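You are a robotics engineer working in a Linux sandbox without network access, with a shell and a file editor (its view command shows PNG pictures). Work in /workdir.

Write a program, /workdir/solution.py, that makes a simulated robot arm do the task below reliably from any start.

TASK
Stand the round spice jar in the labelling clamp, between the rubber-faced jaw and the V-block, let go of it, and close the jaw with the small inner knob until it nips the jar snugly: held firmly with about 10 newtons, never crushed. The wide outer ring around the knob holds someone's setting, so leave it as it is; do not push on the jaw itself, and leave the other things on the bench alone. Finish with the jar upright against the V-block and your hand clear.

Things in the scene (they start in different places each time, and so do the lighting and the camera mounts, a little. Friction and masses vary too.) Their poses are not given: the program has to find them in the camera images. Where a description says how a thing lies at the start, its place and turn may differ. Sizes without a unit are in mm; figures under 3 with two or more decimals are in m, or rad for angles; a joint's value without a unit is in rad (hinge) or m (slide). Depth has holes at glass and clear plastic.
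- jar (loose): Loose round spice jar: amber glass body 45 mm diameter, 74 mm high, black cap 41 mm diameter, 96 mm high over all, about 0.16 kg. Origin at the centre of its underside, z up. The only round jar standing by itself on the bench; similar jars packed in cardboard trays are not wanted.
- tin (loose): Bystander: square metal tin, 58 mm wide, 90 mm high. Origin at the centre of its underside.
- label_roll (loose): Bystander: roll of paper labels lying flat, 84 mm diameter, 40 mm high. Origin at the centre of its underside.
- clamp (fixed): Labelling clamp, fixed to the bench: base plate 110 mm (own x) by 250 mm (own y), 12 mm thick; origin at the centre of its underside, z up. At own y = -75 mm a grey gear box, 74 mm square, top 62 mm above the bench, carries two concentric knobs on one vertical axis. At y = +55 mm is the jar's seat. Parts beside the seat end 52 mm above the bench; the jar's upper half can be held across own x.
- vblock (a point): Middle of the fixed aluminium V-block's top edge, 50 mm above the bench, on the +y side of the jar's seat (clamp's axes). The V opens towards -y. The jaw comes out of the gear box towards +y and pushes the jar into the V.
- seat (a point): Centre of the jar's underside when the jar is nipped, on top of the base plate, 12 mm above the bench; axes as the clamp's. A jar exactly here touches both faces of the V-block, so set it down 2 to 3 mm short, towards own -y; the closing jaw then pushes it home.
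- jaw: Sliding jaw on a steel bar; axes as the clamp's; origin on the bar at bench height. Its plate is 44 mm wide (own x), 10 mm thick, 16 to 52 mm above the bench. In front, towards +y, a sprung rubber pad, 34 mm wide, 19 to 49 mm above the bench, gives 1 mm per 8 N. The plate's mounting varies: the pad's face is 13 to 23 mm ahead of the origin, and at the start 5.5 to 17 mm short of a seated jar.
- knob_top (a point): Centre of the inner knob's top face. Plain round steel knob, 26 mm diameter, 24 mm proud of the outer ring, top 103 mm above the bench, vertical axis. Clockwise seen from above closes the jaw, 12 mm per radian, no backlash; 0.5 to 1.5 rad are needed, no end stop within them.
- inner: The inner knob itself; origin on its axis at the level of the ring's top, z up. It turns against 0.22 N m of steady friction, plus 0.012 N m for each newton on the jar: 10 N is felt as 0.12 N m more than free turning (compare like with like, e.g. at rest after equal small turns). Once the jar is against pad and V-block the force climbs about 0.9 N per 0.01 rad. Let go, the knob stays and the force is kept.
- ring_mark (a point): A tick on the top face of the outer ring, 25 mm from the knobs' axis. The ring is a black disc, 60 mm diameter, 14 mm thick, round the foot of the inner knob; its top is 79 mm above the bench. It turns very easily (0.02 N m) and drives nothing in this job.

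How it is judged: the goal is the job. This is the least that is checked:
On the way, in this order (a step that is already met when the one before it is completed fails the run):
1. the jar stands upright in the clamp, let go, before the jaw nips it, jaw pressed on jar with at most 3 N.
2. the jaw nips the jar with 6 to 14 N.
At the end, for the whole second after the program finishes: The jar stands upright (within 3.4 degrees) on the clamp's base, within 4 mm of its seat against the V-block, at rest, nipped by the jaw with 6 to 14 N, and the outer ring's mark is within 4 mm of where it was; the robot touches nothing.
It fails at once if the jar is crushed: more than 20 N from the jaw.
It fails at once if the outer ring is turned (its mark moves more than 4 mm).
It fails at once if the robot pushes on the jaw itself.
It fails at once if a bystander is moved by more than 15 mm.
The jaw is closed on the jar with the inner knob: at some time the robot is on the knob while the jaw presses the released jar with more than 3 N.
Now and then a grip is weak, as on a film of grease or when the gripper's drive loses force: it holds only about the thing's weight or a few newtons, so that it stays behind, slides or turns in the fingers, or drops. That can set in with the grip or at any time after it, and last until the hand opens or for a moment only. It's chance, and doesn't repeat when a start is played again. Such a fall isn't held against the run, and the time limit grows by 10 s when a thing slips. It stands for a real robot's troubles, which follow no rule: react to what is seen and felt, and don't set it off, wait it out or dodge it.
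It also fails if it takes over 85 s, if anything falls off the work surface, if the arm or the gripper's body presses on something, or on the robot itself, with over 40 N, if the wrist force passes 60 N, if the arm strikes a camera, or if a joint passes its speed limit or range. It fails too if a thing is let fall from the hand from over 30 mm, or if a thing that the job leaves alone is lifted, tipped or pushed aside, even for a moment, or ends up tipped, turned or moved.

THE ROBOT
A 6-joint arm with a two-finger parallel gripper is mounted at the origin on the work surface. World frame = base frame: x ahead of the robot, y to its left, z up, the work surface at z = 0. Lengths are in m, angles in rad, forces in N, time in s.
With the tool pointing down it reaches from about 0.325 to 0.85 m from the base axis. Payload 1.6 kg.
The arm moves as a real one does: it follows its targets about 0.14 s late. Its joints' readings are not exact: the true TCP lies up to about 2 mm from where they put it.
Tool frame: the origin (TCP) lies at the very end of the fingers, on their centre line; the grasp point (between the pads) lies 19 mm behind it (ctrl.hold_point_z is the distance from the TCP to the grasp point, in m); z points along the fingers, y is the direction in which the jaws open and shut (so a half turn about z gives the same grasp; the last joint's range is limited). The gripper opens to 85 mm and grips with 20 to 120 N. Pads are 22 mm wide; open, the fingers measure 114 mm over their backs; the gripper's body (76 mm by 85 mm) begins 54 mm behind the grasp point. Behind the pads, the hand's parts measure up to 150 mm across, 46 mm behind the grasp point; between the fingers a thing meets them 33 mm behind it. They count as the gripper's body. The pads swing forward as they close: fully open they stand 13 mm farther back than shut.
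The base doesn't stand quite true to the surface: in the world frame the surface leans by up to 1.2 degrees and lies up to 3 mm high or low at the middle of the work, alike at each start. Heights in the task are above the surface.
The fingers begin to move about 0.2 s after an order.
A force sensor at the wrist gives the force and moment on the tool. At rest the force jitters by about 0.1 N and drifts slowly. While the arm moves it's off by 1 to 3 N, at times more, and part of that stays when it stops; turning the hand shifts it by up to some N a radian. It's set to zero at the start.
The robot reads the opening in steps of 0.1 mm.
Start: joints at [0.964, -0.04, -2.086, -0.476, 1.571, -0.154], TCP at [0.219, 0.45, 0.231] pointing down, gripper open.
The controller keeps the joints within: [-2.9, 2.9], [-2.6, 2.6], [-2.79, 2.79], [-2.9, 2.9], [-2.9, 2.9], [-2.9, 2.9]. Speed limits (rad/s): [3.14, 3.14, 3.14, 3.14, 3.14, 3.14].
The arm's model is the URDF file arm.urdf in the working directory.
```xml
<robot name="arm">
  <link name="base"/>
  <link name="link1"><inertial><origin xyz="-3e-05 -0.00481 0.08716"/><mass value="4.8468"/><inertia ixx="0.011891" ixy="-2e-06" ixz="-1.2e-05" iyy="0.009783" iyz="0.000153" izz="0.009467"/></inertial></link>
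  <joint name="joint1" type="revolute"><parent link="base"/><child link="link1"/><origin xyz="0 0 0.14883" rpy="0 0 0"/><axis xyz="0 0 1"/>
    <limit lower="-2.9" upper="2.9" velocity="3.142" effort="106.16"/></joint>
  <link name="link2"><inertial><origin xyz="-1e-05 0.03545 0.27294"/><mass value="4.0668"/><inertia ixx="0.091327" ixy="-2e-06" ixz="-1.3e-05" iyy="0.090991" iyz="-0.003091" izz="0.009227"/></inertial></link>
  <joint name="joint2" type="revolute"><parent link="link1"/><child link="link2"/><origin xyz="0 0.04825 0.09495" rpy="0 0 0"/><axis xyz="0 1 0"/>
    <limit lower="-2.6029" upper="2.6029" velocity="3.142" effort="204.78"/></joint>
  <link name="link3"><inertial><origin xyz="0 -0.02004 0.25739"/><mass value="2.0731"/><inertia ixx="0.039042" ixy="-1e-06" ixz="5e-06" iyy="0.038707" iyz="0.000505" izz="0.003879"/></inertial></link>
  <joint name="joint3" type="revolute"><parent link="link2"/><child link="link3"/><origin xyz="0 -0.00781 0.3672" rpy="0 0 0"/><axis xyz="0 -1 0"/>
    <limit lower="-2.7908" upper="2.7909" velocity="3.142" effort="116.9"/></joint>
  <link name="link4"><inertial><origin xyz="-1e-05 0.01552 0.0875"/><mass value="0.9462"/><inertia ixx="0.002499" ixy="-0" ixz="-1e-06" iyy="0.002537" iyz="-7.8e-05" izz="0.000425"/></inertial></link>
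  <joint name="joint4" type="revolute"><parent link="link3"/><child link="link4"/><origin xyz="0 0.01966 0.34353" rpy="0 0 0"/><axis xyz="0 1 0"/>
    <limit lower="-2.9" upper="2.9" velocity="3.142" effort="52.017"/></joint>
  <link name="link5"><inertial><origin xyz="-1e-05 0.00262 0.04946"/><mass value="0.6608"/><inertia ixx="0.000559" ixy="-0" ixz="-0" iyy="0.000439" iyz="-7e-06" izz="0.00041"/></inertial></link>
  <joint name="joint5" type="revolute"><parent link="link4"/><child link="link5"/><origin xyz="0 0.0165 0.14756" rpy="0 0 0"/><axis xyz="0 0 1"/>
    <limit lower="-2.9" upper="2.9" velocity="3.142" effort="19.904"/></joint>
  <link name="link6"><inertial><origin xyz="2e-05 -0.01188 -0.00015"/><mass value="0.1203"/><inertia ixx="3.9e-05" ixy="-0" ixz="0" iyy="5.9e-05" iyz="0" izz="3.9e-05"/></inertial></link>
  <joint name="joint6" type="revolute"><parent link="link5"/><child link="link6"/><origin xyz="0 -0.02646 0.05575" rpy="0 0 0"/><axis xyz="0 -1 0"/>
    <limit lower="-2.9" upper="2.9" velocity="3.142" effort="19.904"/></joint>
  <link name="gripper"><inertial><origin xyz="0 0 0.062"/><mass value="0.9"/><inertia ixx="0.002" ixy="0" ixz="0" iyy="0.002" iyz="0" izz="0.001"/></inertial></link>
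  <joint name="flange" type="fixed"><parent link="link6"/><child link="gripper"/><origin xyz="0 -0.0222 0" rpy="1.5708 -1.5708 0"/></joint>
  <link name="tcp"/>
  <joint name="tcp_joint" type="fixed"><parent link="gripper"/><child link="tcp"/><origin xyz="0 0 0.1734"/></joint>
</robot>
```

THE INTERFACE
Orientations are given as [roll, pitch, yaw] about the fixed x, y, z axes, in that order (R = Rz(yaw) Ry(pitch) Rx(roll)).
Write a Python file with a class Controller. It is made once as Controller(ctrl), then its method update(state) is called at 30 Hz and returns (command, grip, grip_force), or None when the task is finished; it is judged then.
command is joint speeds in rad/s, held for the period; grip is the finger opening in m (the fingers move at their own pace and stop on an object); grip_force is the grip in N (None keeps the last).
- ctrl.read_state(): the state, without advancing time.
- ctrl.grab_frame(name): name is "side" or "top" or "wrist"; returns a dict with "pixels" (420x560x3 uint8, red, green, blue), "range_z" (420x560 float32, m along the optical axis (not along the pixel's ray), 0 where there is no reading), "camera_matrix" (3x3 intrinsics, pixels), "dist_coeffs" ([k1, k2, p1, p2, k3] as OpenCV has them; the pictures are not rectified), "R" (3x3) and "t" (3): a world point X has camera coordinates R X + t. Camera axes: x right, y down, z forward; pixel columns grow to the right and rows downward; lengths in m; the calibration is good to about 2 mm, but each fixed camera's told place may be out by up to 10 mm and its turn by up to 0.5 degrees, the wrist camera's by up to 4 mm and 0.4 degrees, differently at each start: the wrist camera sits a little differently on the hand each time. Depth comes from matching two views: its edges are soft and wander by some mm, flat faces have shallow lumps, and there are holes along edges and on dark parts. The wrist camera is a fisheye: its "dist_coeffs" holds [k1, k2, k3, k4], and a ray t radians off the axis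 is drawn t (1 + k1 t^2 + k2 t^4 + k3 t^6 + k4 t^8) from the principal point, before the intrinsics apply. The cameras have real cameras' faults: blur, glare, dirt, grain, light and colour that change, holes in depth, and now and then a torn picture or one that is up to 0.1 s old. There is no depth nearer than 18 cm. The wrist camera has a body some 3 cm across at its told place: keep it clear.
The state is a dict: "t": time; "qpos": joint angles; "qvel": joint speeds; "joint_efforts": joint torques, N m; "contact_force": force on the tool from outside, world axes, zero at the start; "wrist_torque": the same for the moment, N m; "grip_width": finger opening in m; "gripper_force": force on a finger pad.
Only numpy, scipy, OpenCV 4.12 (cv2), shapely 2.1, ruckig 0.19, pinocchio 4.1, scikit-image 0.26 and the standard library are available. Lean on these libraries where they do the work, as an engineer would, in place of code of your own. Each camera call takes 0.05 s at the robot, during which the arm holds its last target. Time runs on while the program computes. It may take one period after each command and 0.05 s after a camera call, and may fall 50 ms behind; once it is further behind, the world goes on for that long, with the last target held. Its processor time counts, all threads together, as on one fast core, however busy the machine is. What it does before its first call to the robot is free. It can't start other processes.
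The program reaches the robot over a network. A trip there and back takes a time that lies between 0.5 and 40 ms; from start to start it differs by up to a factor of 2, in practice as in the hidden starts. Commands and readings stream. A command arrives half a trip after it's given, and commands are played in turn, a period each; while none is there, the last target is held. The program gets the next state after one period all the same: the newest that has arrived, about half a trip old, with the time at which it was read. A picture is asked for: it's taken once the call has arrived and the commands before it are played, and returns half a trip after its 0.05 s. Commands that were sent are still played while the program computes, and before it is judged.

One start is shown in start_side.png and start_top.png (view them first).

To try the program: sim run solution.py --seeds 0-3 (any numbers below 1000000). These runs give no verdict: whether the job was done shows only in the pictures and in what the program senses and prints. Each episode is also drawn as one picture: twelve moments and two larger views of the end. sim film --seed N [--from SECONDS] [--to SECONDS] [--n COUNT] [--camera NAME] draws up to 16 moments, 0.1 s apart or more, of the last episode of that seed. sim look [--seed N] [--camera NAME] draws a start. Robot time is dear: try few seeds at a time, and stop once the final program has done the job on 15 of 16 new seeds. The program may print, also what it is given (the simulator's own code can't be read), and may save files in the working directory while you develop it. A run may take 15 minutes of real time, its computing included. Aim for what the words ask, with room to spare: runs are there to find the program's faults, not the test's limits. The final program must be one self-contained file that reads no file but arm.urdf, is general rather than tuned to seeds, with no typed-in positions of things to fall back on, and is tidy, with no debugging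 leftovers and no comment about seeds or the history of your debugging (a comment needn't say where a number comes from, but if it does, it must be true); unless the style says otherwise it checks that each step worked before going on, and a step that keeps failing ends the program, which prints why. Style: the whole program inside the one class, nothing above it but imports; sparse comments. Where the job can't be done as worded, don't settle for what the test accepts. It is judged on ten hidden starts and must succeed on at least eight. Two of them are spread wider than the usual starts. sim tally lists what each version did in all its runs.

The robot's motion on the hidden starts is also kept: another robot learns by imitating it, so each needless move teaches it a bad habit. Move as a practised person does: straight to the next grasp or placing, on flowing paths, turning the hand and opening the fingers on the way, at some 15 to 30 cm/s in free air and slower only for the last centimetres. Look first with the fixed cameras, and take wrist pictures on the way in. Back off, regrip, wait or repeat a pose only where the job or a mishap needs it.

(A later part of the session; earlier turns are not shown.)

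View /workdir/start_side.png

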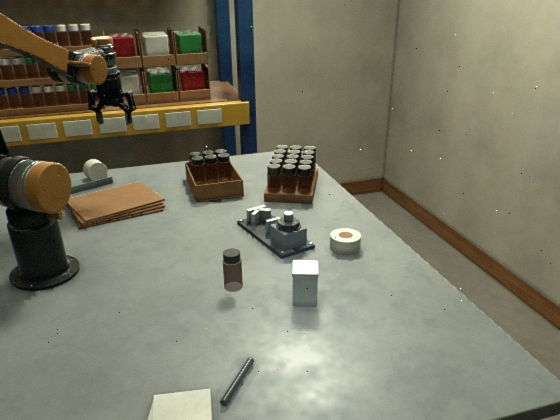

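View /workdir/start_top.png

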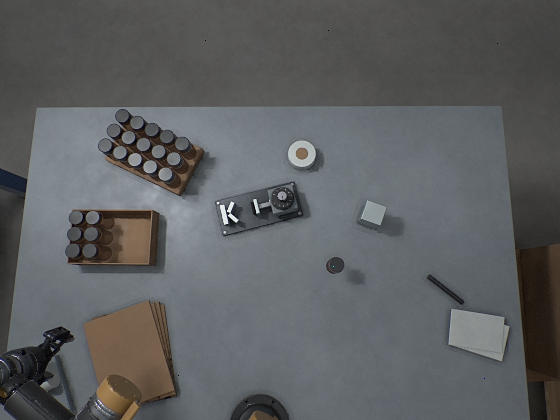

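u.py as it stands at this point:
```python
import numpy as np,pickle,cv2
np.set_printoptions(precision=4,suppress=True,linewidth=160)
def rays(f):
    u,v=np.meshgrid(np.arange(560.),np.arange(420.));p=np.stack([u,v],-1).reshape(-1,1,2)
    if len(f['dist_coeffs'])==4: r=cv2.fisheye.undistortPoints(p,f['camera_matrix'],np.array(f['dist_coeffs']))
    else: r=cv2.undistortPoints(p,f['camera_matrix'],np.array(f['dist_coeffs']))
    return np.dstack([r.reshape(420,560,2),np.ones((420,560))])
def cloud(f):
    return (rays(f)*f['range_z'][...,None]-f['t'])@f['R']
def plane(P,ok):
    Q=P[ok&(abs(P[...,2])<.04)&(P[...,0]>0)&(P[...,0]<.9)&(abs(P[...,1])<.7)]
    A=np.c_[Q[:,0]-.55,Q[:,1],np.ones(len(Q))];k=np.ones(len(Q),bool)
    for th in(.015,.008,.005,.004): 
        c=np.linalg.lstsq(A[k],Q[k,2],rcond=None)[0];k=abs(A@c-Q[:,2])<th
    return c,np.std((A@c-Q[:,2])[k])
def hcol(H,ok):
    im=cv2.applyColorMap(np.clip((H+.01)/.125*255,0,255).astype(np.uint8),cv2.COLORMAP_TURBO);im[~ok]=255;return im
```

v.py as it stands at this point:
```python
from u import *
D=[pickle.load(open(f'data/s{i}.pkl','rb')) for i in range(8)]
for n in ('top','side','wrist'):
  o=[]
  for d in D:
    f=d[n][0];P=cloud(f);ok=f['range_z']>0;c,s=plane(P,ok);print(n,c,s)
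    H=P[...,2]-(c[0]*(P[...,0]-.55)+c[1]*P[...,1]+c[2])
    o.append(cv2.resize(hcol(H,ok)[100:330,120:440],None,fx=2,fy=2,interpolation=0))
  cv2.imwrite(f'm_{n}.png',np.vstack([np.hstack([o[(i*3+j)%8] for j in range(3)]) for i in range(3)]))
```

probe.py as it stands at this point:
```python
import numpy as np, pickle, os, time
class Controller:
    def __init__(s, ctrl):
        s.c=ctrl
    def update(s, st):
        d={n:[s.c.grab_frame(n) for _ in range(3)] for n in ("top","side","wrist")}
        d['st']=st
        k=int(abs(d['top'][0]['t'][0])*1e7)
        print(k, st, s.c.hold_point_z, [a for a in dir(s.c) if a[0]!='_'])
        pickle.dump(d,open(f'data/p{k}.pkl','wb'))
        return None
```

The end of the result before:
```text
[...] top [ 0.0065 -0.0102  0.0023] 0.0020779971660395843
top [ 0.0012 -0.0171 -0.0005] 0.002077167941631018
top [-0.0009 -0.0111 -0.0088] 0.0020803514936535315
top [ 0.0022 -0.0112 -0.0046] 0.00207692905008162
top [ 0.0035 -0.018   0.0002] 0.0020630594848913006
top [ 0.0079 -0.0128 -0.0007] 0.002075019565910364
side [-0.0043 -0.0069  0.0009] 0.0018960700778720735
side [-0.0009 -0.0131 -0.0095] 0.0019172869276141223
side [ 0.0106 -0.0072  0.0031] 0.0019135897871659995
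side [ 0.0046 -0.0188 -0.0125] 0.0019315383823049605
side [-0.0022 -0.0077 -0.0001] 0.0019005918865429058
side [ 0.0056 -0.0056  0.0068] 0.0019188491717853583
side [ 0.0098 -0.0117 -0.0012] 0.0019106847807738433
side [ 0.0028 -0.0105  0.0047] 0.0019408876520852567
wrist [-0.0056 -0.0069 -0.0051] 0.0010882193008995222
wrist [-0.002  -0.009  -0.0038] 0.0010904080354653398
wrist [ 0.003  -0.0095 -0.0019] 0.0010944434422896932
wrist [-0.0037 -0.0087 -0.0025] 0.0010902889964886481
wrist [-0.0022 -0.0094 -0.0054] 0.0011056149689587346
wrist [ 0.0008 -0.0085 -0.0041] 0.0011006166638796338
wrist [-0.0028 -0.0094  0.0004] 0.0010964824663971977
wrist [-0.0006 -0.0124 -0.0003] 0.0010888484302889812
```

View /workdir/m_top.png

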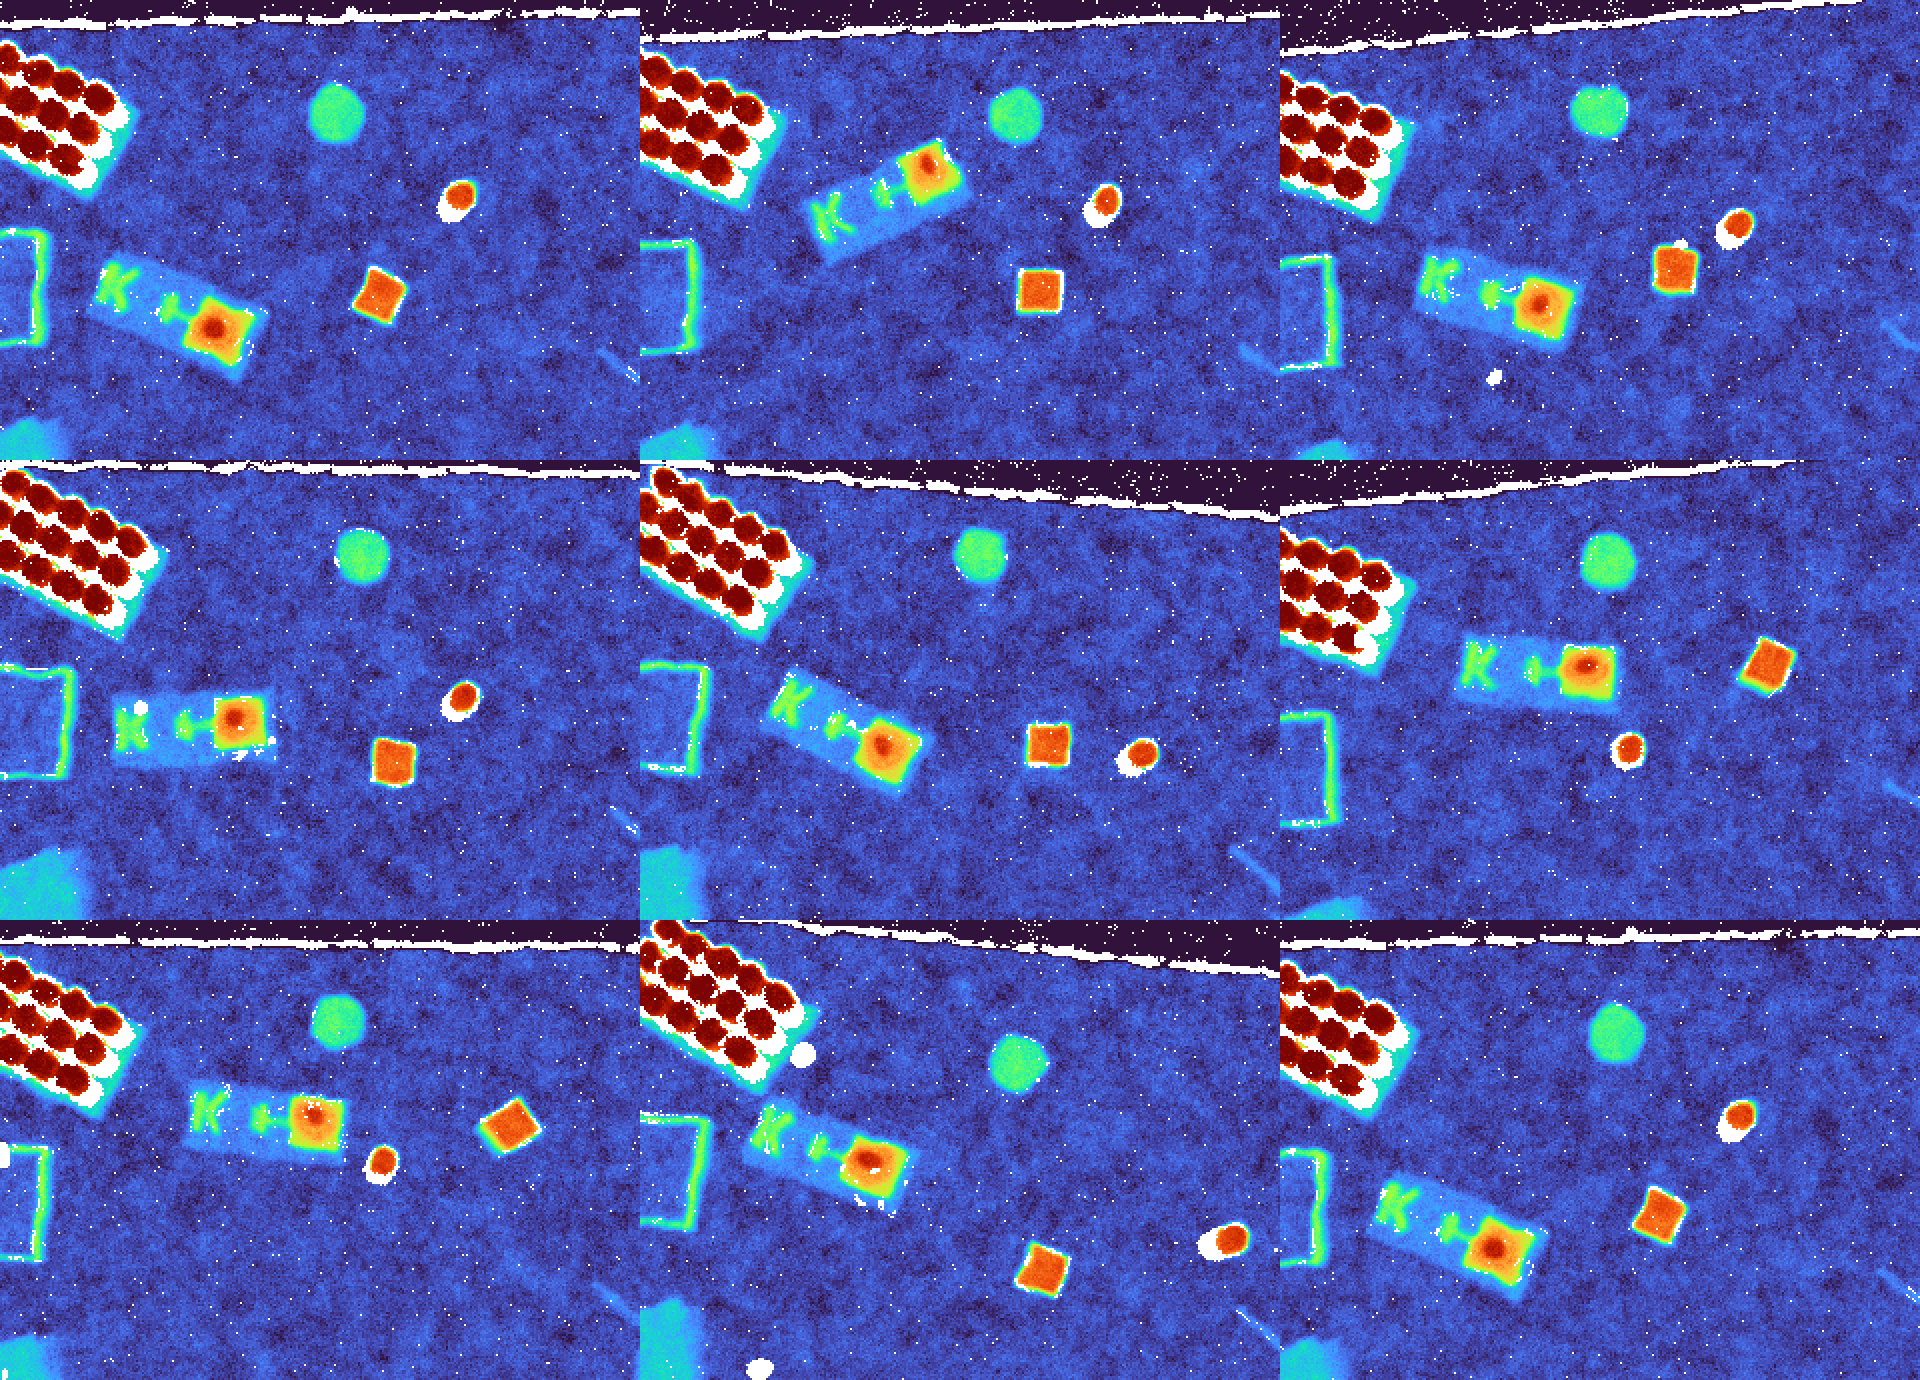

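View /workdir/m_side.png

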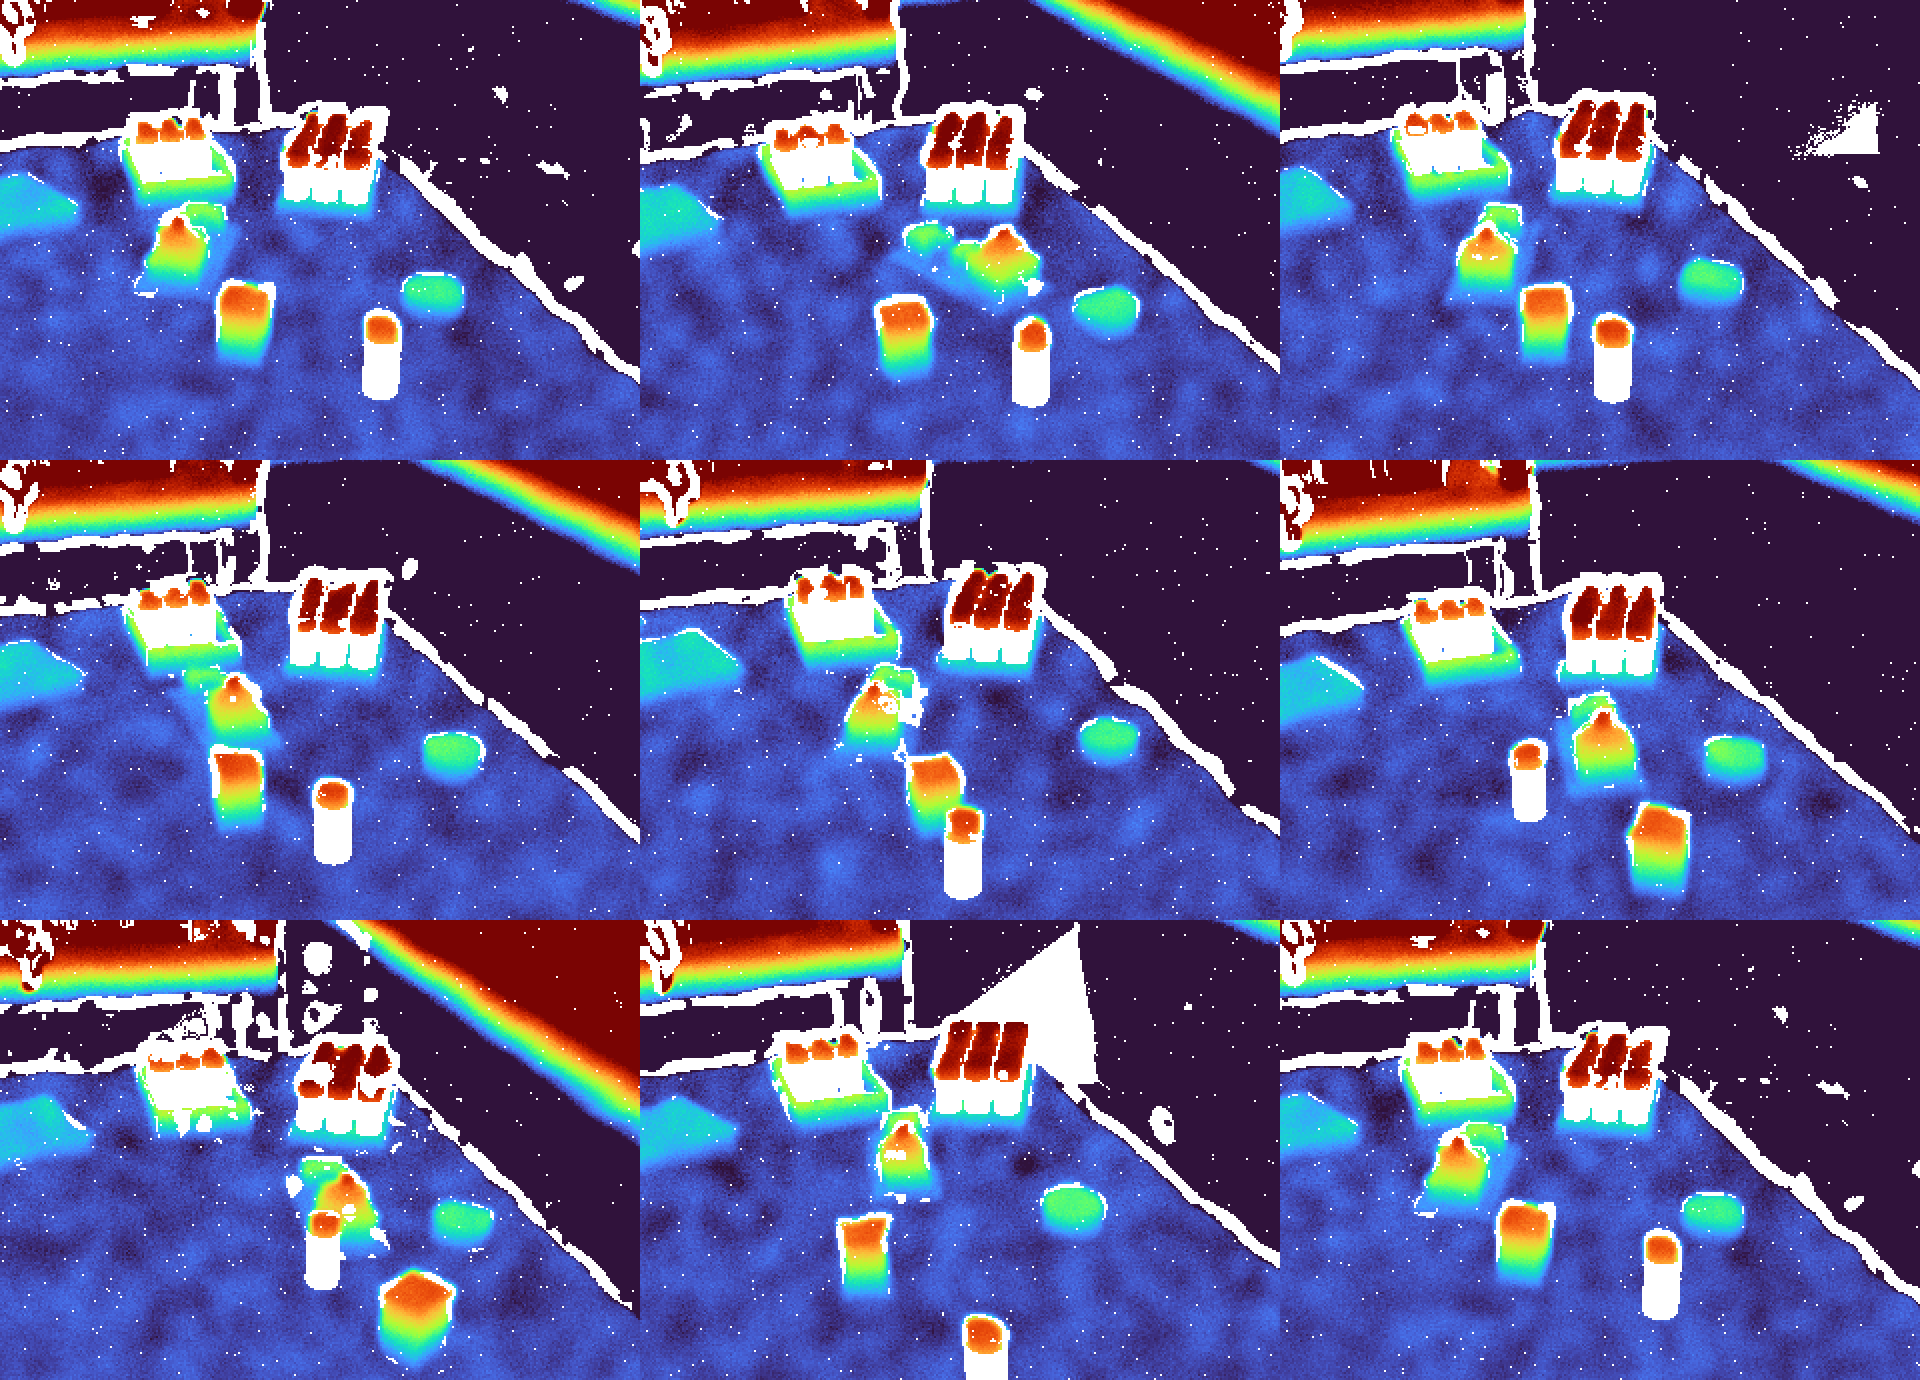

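```bash
cd /workdir; cat > base.py <<'E'
import cv2
import numpy as np
import pinocchio as pin
import ruckig
from scipy import ndimage, optimize
from scipy.spatial.transform import Rotation


class Controller:
    DT = 1 / 30
    KNOB_Y, SEAT_Y = -0.075, 0.055

    def __init__(self, ctrl):
        self.ctrl = ctrl
        self.model = pin.buildModelFromUrdf("arm.urdf")
        self.data = self.model.createData()
        self.tcp = self.model.getFrameId("tcp")
        self.bench = pin.SE3.Identity()
        self.rays = {}
        self.grip, self.grip_force = 0.085, 40.0
        self.job = self.run()
        self.q = None

    def update(self, state):
        self.state = state
        try:
            next(self.job)
        except StopIteration:
            return None
        return self.step(), self.grip, self.grip_force

    def fk(self, q):
        pin.framesForwardKinematics(self.model, self.data, np.asarray(q))
        return self.bench.actInv(self.data.oMf[self.tcp])

    @staticmethod
    def attitude(yaw, pitch=0.0):
        return pin.rpy.rpyToMatrix(np.pi, pitch, yaw)

    def ik(self, pose, q, rounds=3):
        goal = pin.SE3(self.attitude(*pose[3:]), pose[:3])
        for _ in range(rounds):
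            err = pin.log6(self.fk(q).actInv(goal)).vector
            J = pin.computeFrameJacobian(self.model, self.data, q, self.tcp)
            q = q + np.linalg.solve(J.T @ J + 1e-5 * np.eye(6), J.T @ err)
        return q

    def start_motion(self):
        self.q = np.array(self.state["qpos"])
        T = self.fk(self.q)
        self.pose = np.r_[T.translation, np.arctan2(T.rotation[1, 0], T.rotation[0, 0]), 0.0]
        self.goal = self.pose.copy()
        self.vel, self.acc = np.zeros(5), np.zeros(5)
        self.vmax = np.array([0.28, 0.28, 0.22, 1.3, 0.9])
        self.amax = np.array([0.7, 0.7, 0.7, 3.0, 2.0])
        self.planners = [(ax, ruckig.Ruckig(len(ax))) for ax in ([0, 1, 3, 4], [2])]

    def step(self):
        for ax, planner in self.planners:
            inp, path = ruckig.InputParameter(len(ax)), ruckig.Trajectory(len(ax))
            inp.current_position, inp.target_position = self.pose[ax], self.goal[ax]
            inp.current_velocity, inp.current_acceleration = self.vel[ax], self.acc[ax]
            inp.max_velocity, inp.max_acceleration, inp.max_jerk = self.vmax[ax], self.amax[ax], 6 * self.amax[ax]
            inp.synchronization = ruckig.Synchronization.Phase
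            planner.calculate(inp, path)
            self.pose[ax], self.vel[ax], self.acc[ax] = path.at_time(min(self.DT, path.duration))
        speed = (self.ik(self.pose, self.q) - self.q) / self.DT
        speed /= max(1.0, np.abs(speed).max() / 2.2)
        self.q = self.q + speed * self.DT
        return speed

    def wait(self, seconds):
        for _ in range(round(seconds / self.DT)):
            yield

    def arrive(self):
        while np.abs(self.goal - self.pose).max() > 1e-4:
            yield

    def look(self, name):
        f = dict(self.ctrl.grab_frame(name))
        return self.prepare(f, name)

    def prepare(self, f, name):
        K, D = np.asarray(f["camera_matrix"]), np.asarray(f["dist_coeffs"])
        if name not in self.rays:
            h, w = f["range_z"].shape
            px = np.mgrid[:w, :h].T.reshape(-1, 1, 2).astype(np.float32)
            xy = (cv2.fisheye if name == "wrist" else cv2).undistortPoints(px, K, D)
            self.rays[name] = np.dstack([xy.reshape(h, w, 2), np.ones((h, w), np.float32)])
        f["cam"] = pin.SE3(np.asarray(f["R"]), np.asarray(f["t"])) * self.bench
        f["name"] = name
        return f

    def cloud(self, f, stride=1):
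        z = f["range_z"][::stride, ::stride]
        P = self.rays[f["name"]][::stride, ::stride] * np.where(z > 0, z, np.nan)[..., None]
        return (P - f["cam"].translation) @ f["cam"].rotation

    @staticmethod
    def project(f, P):
        C = (P.reshape(-1, 3) @ f["cam"].rotation.T + f["cam"].translation)
        K, D = f["camera_matrix"], f["dist_coeffs"]
        r = np.hypot(C[:, 0], C[:, 1]) + 1e-12
        if f["name"] == "wrist":
            t = np.arctan2(r, C[:, 2])
            s = t * np.polyval([*D[::-1], 1], t * t) / r
        else:
            s = np.polyval([D[4], D[1], D[0], 1], (r / C[:, 2]) ** 2) / C[:, 2]
        return (C[:, :2] * s[:, None] * np.diag(K)[:2] + K[:2, 2]).reshape(*P.shape[:-1], 2)

    def fit_plane(self, f):
        P = self.cloud(f, 5).reshape(-1, 3)
        P = P[(np.abs(P[:, 2]) < 0.04) & (P[:, 0] > 0) & (np.hypot(P[:, 0], P[:, 1]) < 0.9)]
        A, keep = np.c_[P[:, :2], np.ones(len(P))], np.ones(len(P), bool)
        for band in (0.015, 0.008, 0.005, 0.004, 0.004):
            plane = np.linalg.lstsq(A[keep], P[keep, 2], rcond=None)[0]
            keep = np.abs(A @ plane - P[:, 2]) < band
        return plane

    @staticmethod
    def plane_frame(plane):
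        return pin.SE3(pin.exp3(np.array([plane[1], -plane[0], 0.0])), np.array([0, 0, plane[2]]))

    @staticmethod
    def place(pose, P):
        pose, P = np.asarray(pose), np.asarray(P)
        c, s = np.cos(pose[..., 2]), np.sin(pose[..., 2])
        x, y = pose[..., 0] + c * P[..., 0] - s * P[..., 1], pose[..., 1] + s * P[..., 0] + c * P[..., 1]
        return np.stack(np.broadcast_arrays(x, y, P[..., 2]), -1)

    def clamp_relief(self):
        x, y = np.mgrid[-0.063:0.064:0.007, -0.133:0.134:0.007].reshape(2, -1)
        z, r = np.zeros_like(x), np.hypot(x, y - self.KNOB_Y)
        z[(abs(x) < 0.055) & (abs(y) < 0.125)] = 0.012
        z[(abs(x) < 0.037) & (abs(y - self.KNOB_Y) < 0.037)] = 0.062
        z[r < 0.030] = 0.079
        z[r < 0.013] = 0.103
        z[(abs(x) < 0.025) & (abs(y - 0.092) < 0.012)] = 0.050
        moving = (abs(x) < 0.025) & (y > -0.038) & (y < 0.028)
        return np.c_[x, y, z][~moving]

    def relief_cost(self, f, H, poses):
        P = self.place(poses[:, None], self.clamp_relief())
        uv = self.project(f, P).astype(np.float32)
        seen = cv2.remap(H, uv, None, cv2.INTER_NEAREST, borderValue=np.nan)
        return np.nan_to_num(np.minimum(np.abs(seen - P[..., 2]), 0.03), nan=0.008).mean(1)

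    @staticmethod
    def blobs(P, low, high):
        reach = np.hypot(P[..., 0], P[..., 1])
        mask = (P[..., 2] > low) & (P[..., 2] < high) & (reach > 0.25) & (reach < 0.95)
        labels, _ = ndimage.label(mask)
        found = (P[box][labels[box] == i + 1] for i, box in enumerate(ndimage.find_objects(labels)))
        return [b for b in found if len(b) >= 25]

    def find_clamp(self, f, P):
        H = P[..., 2].astype(np.float32)
        centres = [np.median(b[:, :2], 0) for b in self.blobs(P, 0.066, 0.115) if 0.012 < np.hypot(*b[:, :2].std(0)) < 0.04]
        poses = np.array([[*c, a] for c in centres for a in np.arange(-np.pi, np.pi, 0.15)])
        best = poses[np.argmin(self.relief_cost(f, H, poses))]
        for size in (0.004, 0.0015):
            poses = best + np.mgrid[-2:3, -2:3, -2:3].reshape(3, -1).T * [size, size, 10 * size]
            cost = self.relief_cost(f, H, poses)
            best = poses[np.argmin(cost)]
        return best, cost.min()

    def find_jar(self, P):
        flat = P[::2, ::2].reshape(-1, 3)
        out = []
        for b in self.blobs(P, 0.074, 0.125):
            c = b[:, :2].mean(0)
            r = np.hypot(*(flat[:, :2] - c).T)
            around = flat[(r > 0.035) & (r < 0.065), 2]
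            out.append([*c, np.hypot(*b[:, :2].std(0)), np.percentile(b[:, 2], 80), np.mean(around > 0.02) if len(around) else 1,len(b)])
        return np.array(out)
E
cat > v.py <<'E'
from u import *
from base import *
import time
class C(Controller):
    def run(s): yield
c=C(None)
for i in range(8):
  d=pickle.load(open(f'data/s{i}.pkl','rb'))
  for n in('top','side'):
    t=time.process_time()
    f=c.prepare(d[n][0],n);f['cam']=f['cam']*c.plane_frame(c.fit_plane(f));P=c.cloud(f)
    print(i,n,c.find_clamp(f,P));j=c.find_jar(P);print(j[j[:,4]<.3],time.process_time()-t)
E
OMP_NUM_THREADS=1 python3 v.py
```

```text
0 top (array([0.4514, 0.0509, 2.6834]), np.float64(0.012038254485108132))
[[  0.6348  -0.2829   0.0138   0.0959   0.0267 143.    ]
 [  0.498   -0.1626   0.0217   0.0914   0.0546 361.    ]
 [  0.1329   0.5626   0.0085   0.1029   0.2061  39.    ]] 0.09500825099999999
0 side (array([ 0.6182, -0.3073, -0.4016]), np.float64(0.009917706409488343))
[[  0.4858  -0.1798   0.0249   0.0896   0.1086 327.    ]
 [  0.6241  -0.2932   0.0187   0.0916   0.0314 175.    ]] 0.05887921699999993
1 top (array([ 0.4819, -0.1621,  1.1234]), np.float64(0.012161252503628863))
[[  0.6171  -0.2752   0.014    0.0954   0.0046 129.    ]
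 [  0.4924  -0.1723   0.0212   0.0911   0.0314 334.    ]] 0.038216125000000045
1 side (array([ 0.6185, -0.3168, -0.4816]), np.float64(0.010282839857832649))
[[  0.5023  -0.2003   0.0245   0.0894   0.1222 327.    ]
 [  0.6298  -0.302    0.0167   0.0929   0.0106 166.    ]] 0.03101471500000008
2 top (array([ 0.5243, -0.1813,  1.6284]), np.float64(0.012295995077747316))
[[  0.5841  -0.2779   0.0137   0.0963   0.0135 130.    ]
 [  0.5308  -0.1794   0.0222   0.0909   0.0943 358.    ]] 0.05715264500000006
2 side (array([ 0.5107,  0.4718, -0.3166]), np.float64(0.010489394426983378))
[[  0.4945   0.0113   0.0173   0.0869   0.2795 139.    ]
 [  0.5272  -0.18     0.024    0.0893   0.0695 292.    ]
 [  0.5807  -0.2781   0.0178   0.0952   0.0286 196.    ]] 0.03815013300000003
3 top (array([ 0.5732, -0.2608, -0.5116]), np.float64(0.011979845796658988))
[[  0.5638  -0.2642   0.0137   0.1008   0.0174 142.    ]
 [  0.4705  -0.1664   0.0216   0.091    0.0633 351.    ]] 0.03963103500000009
3 side (array([ 0.552 , -0.2795, -0.3316]), np.float64(0.009789142894993573))
[[  0.1332   0.5829   0.0188   0.0854   0.2593  65.    ]
 [  0.4742  -0.1678   0.0227   0.0939   0.0353 308.    ]
 [  0.5642  -0.265    0.0159   0.0945   0.0047 171.    ]] 0.034627061999999986
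4 top (array([ 0.5161, -0.1896,  0.8384]), np.float64(0.01220042279463163))
[[  0.519   -0.1976   0.0211   0.0919   0.032  326.    ]
 [  0.5169  -0.3301   0.0141   0.0976   0.     144.    ]] 0.04516620400000004
4 side (array([ 0.5111, -0.3319, -0.1716]), np.float64(0.010612955745449225))
[[  0.5195  -0.2114   0.0236   0.089    0.1607 308.    ]
 [  0.5197  -0.3386   0.0201   0.0963   0.0167 214.    ]] 0.03410166800000003
5 top (array([ 0.5817, -0.3127,  0.8934]), np.float64(0.011865841455758681))
[[  0.5918  -0.3236   0.0222   0.0915   0.0777 347.    ]
 [  0.4933  -0.1106   0.0132   0.0973   0.     133.    ]] 0.041649347999999975
5 side (array([0.4658, 0.4613, 0.1584]), np.float64(0.009718995414409477))
[[  0.4922  -0.1119   0.0179   0.0935   0.0196 145.    ]
 [  0.5876  -0.3314   0.0241   0.09     0.0613 394.    ]] 0.03645984099999999
6 top (array([ 0.5801, -0.184 , -2.1066]), np.float64(0.01187070009254492))
[[  0.6327  -0.3593   0.022    0.0918   0.104  348.    ]
 [  0.5772  -0.1753   0.0133   0.0976   0.0084 129.    ]
 [  0.1086   0.5593   0.0074   0.0942   0.2442  37.    ]] 0.04191488700000001
6 side (array([0.4767, 0.4691, 0.2084]), np.float64(0.008392897702231585))
[[  0.5885  -0.1679   0.0184   0.0932   0.0485 146.    ]
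 [  0.6394  -0.3552   0.0257   0.0912   0.13   480.    ]] 0.039185864999999875
7 top (array([ 0.5596,  0.0748, -0.2416]), np.float64(0.011280902351885601))
[[  0.5011  -0.4469   0.0144   0.0984   0.0254 172.    ]
 [  0.4297  -0.1935   0.021    0.0919   0.0486 344.    ]] 0.045138633999999955
7 side (array([ 0.4915, -0.4564, -0.3066]), np.float64(0.010411194197629986))
[[  0.5432   0.0578   0.0177   0.0907   0.2819 129.    ]
 [  0.4241  -0.1998   0.0251   0.0897   0.0573 283.    ]
 [  0.4897  -0.4506   0.0183   0.0931   0.0171 254.    ]] 0.03340554799999995
```

```bash
cd /workdir; sed -i 's/return np.c_\[x, y, z\]\[~moving\]/return np.c_[x, y - self.KNOB_Y, z][~moving]/' base.py; OMP_NUM_THREADS=1 python3 v.py | grep array
cat > probe.py <<'E'
exec(open('base.py').read())
import pickle
B=Controller
class Controller(B):
    def run(s):
        f=s.look('top'); k=int(abs(f['t'][0])*1e7)
        f['cam']=f['cam']*s.plane_frame(s.fit_plane(f));P=s.cloud(f)
        cl,_=s.find_clamp(f,P);j=s.find_jar(P);j=j[(j[:,4]<.15)&(j[:,2]<.017)][0]
        s.start_motion();out=dict(cl=cl,jar=j,fr=[],log=[]);s.out=out
        yaw=cl[2]+np.pi/2;seat=s.place(cl,[0,.13,0])
        for g in ([*seat[:2],.2,yaw,0],[*j[:2],.16,yaw,0],[*j[:2],.125,yaw,0],[*cl[:2],.135,yaw,0],[*cl[:2],.135,yaw-1.5,0],[*cl[:2],.135,yaw-3.14,0],[*seat[:2],.135,yaw,0]):
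            s.goal=np.array(g);yield from s.arrive();yield from s.wait(.4)
            out['fr'].append((s.ctrl.grab_frame('wrist'),s.state,s.q.copy()))
        pickle.dump(out,open(f'data/w{k}.pkl','wb'));print(k)
    def step(s):
        v=B.step(s);s.out['log'].append((s.state,s.q.copy()));return v
E
sim run probe.py --seeds 0,1,2,5,6,7
```

```text
0 top (array([ 0.4594,  0.0659, -0.4416]), np.float64(0.006250640656482536))
0 side (array([0.4477, 0.0462, 1.2384]), np.float64(0.00920924850363219))
1 top (array([ 0.6806, -0.0202,  0.3884]), np.float64(0.0074118823667552874))
1 side (array([ 0.6929, -0.0462,  0.7484]), np.float64(0.008958392353061931))
2 top (array([ 0.5004,  0.0172, -0.3716]), np.float64(0.006032810283929333))
2 side (array([0.4947, 0.0184, 1.1434]), np.float64(0.009146369001717319))
3 top (array([0.5276, 0.0576, 0.0584]), np.float64(0.006117235629473687))
3 side (array([ 0.552 , -0.278 , -2.2916]), np.float64(0.009573557857244654))
4 top (array([ 0.4961,  0.0372, -0.3716]), np.float64(0.006161548238535861))
4 side (array([0.4932, 0.0289, 2.6984]), np.float64(0.009339702856444275))
5 top (array([ 0.6189, -0.067 , -0.2116]), np.float64(0.0063747445390331245))
5 side (array([ 0.6136, -0.0638,  2.0684]), np.float64(0.009098200494050432))
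6 top (array([ 0.6406, -0.0792, -0.1266]), np.float64(0.006015241859346776))
6 side (array([ 0.4852,  0.4731, -3.1016]), np.float64(0.008278885405945064))
7 top (array([ 0.5556,  0.0623, -0.2116]), np.float64(0.006812738661859561))
7 side (array([0.5471, 0.0556, 1.2184]), np.float64(0.008798767700365303))
seed 0: ran (17.34 s, 0.07 s of it while the program computed)
  peaks (forces smoothed over 0.04 s; joint_speed as a share of its limit): {'wrist_N': 1.59, 'joint_speed': 0.41}
  printed:
    742095
seed 1: ran (17.12 s, 0.07 s of it while the program computed)
  peaks (forces smoothed over 0.04 s; joint_speed as a share of its limit): {'wrist_N': 2.02, 'joint_speed': 0.41}
  printed:
    469338
seed 2: ran (17.15 s, 0.07 s of it while the program computed)
  peaks (forces smoothed over 0.04 s; joint_speed as a share of its limit): {'wrist_N': 1.25, 'joint_speed': 0.41}
  printed:
    225408
seed 5: ran (15.97 s, 0.06 s of it while the program computed)
  peaks (forces smoothed over 0.04 s; joint_speed as a share of its limit): {'wrist_N': 1.24, 'joint_speed': 0.41}
  printed:
    208816
seed 6: ran (16.05 s)
  peaks (forces smoothed over 0.04 s; joint_speed as a share of its limit): {'wrist_N': 1.87, 'joint_speed': 0.41}
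  printed:
    1028265
seed 7: ran (18.71 s)
  peaks (forces smoothed over 0.04 s; joint_speed as a share of its limit): {'wrist_N': 1.65, 'joint_speed': 0.41}
  printed:
    1343419
seed 0 drawn, picture: /workdir/pics/film_14_0.png
seed 1 drawn, picture: /workdir/pics/film_14_1.png
seed 2 drawn, picture: /workdir/pics/film_14_2.png
seed 5 drawn, picture: /workdir/pics/film_14_5.png
seed 6 drawn, picture: /workdir/pics/film_14_6.png
seed 7 drawn, picture: /workdir/pics/film_14_7.png
6 run
```

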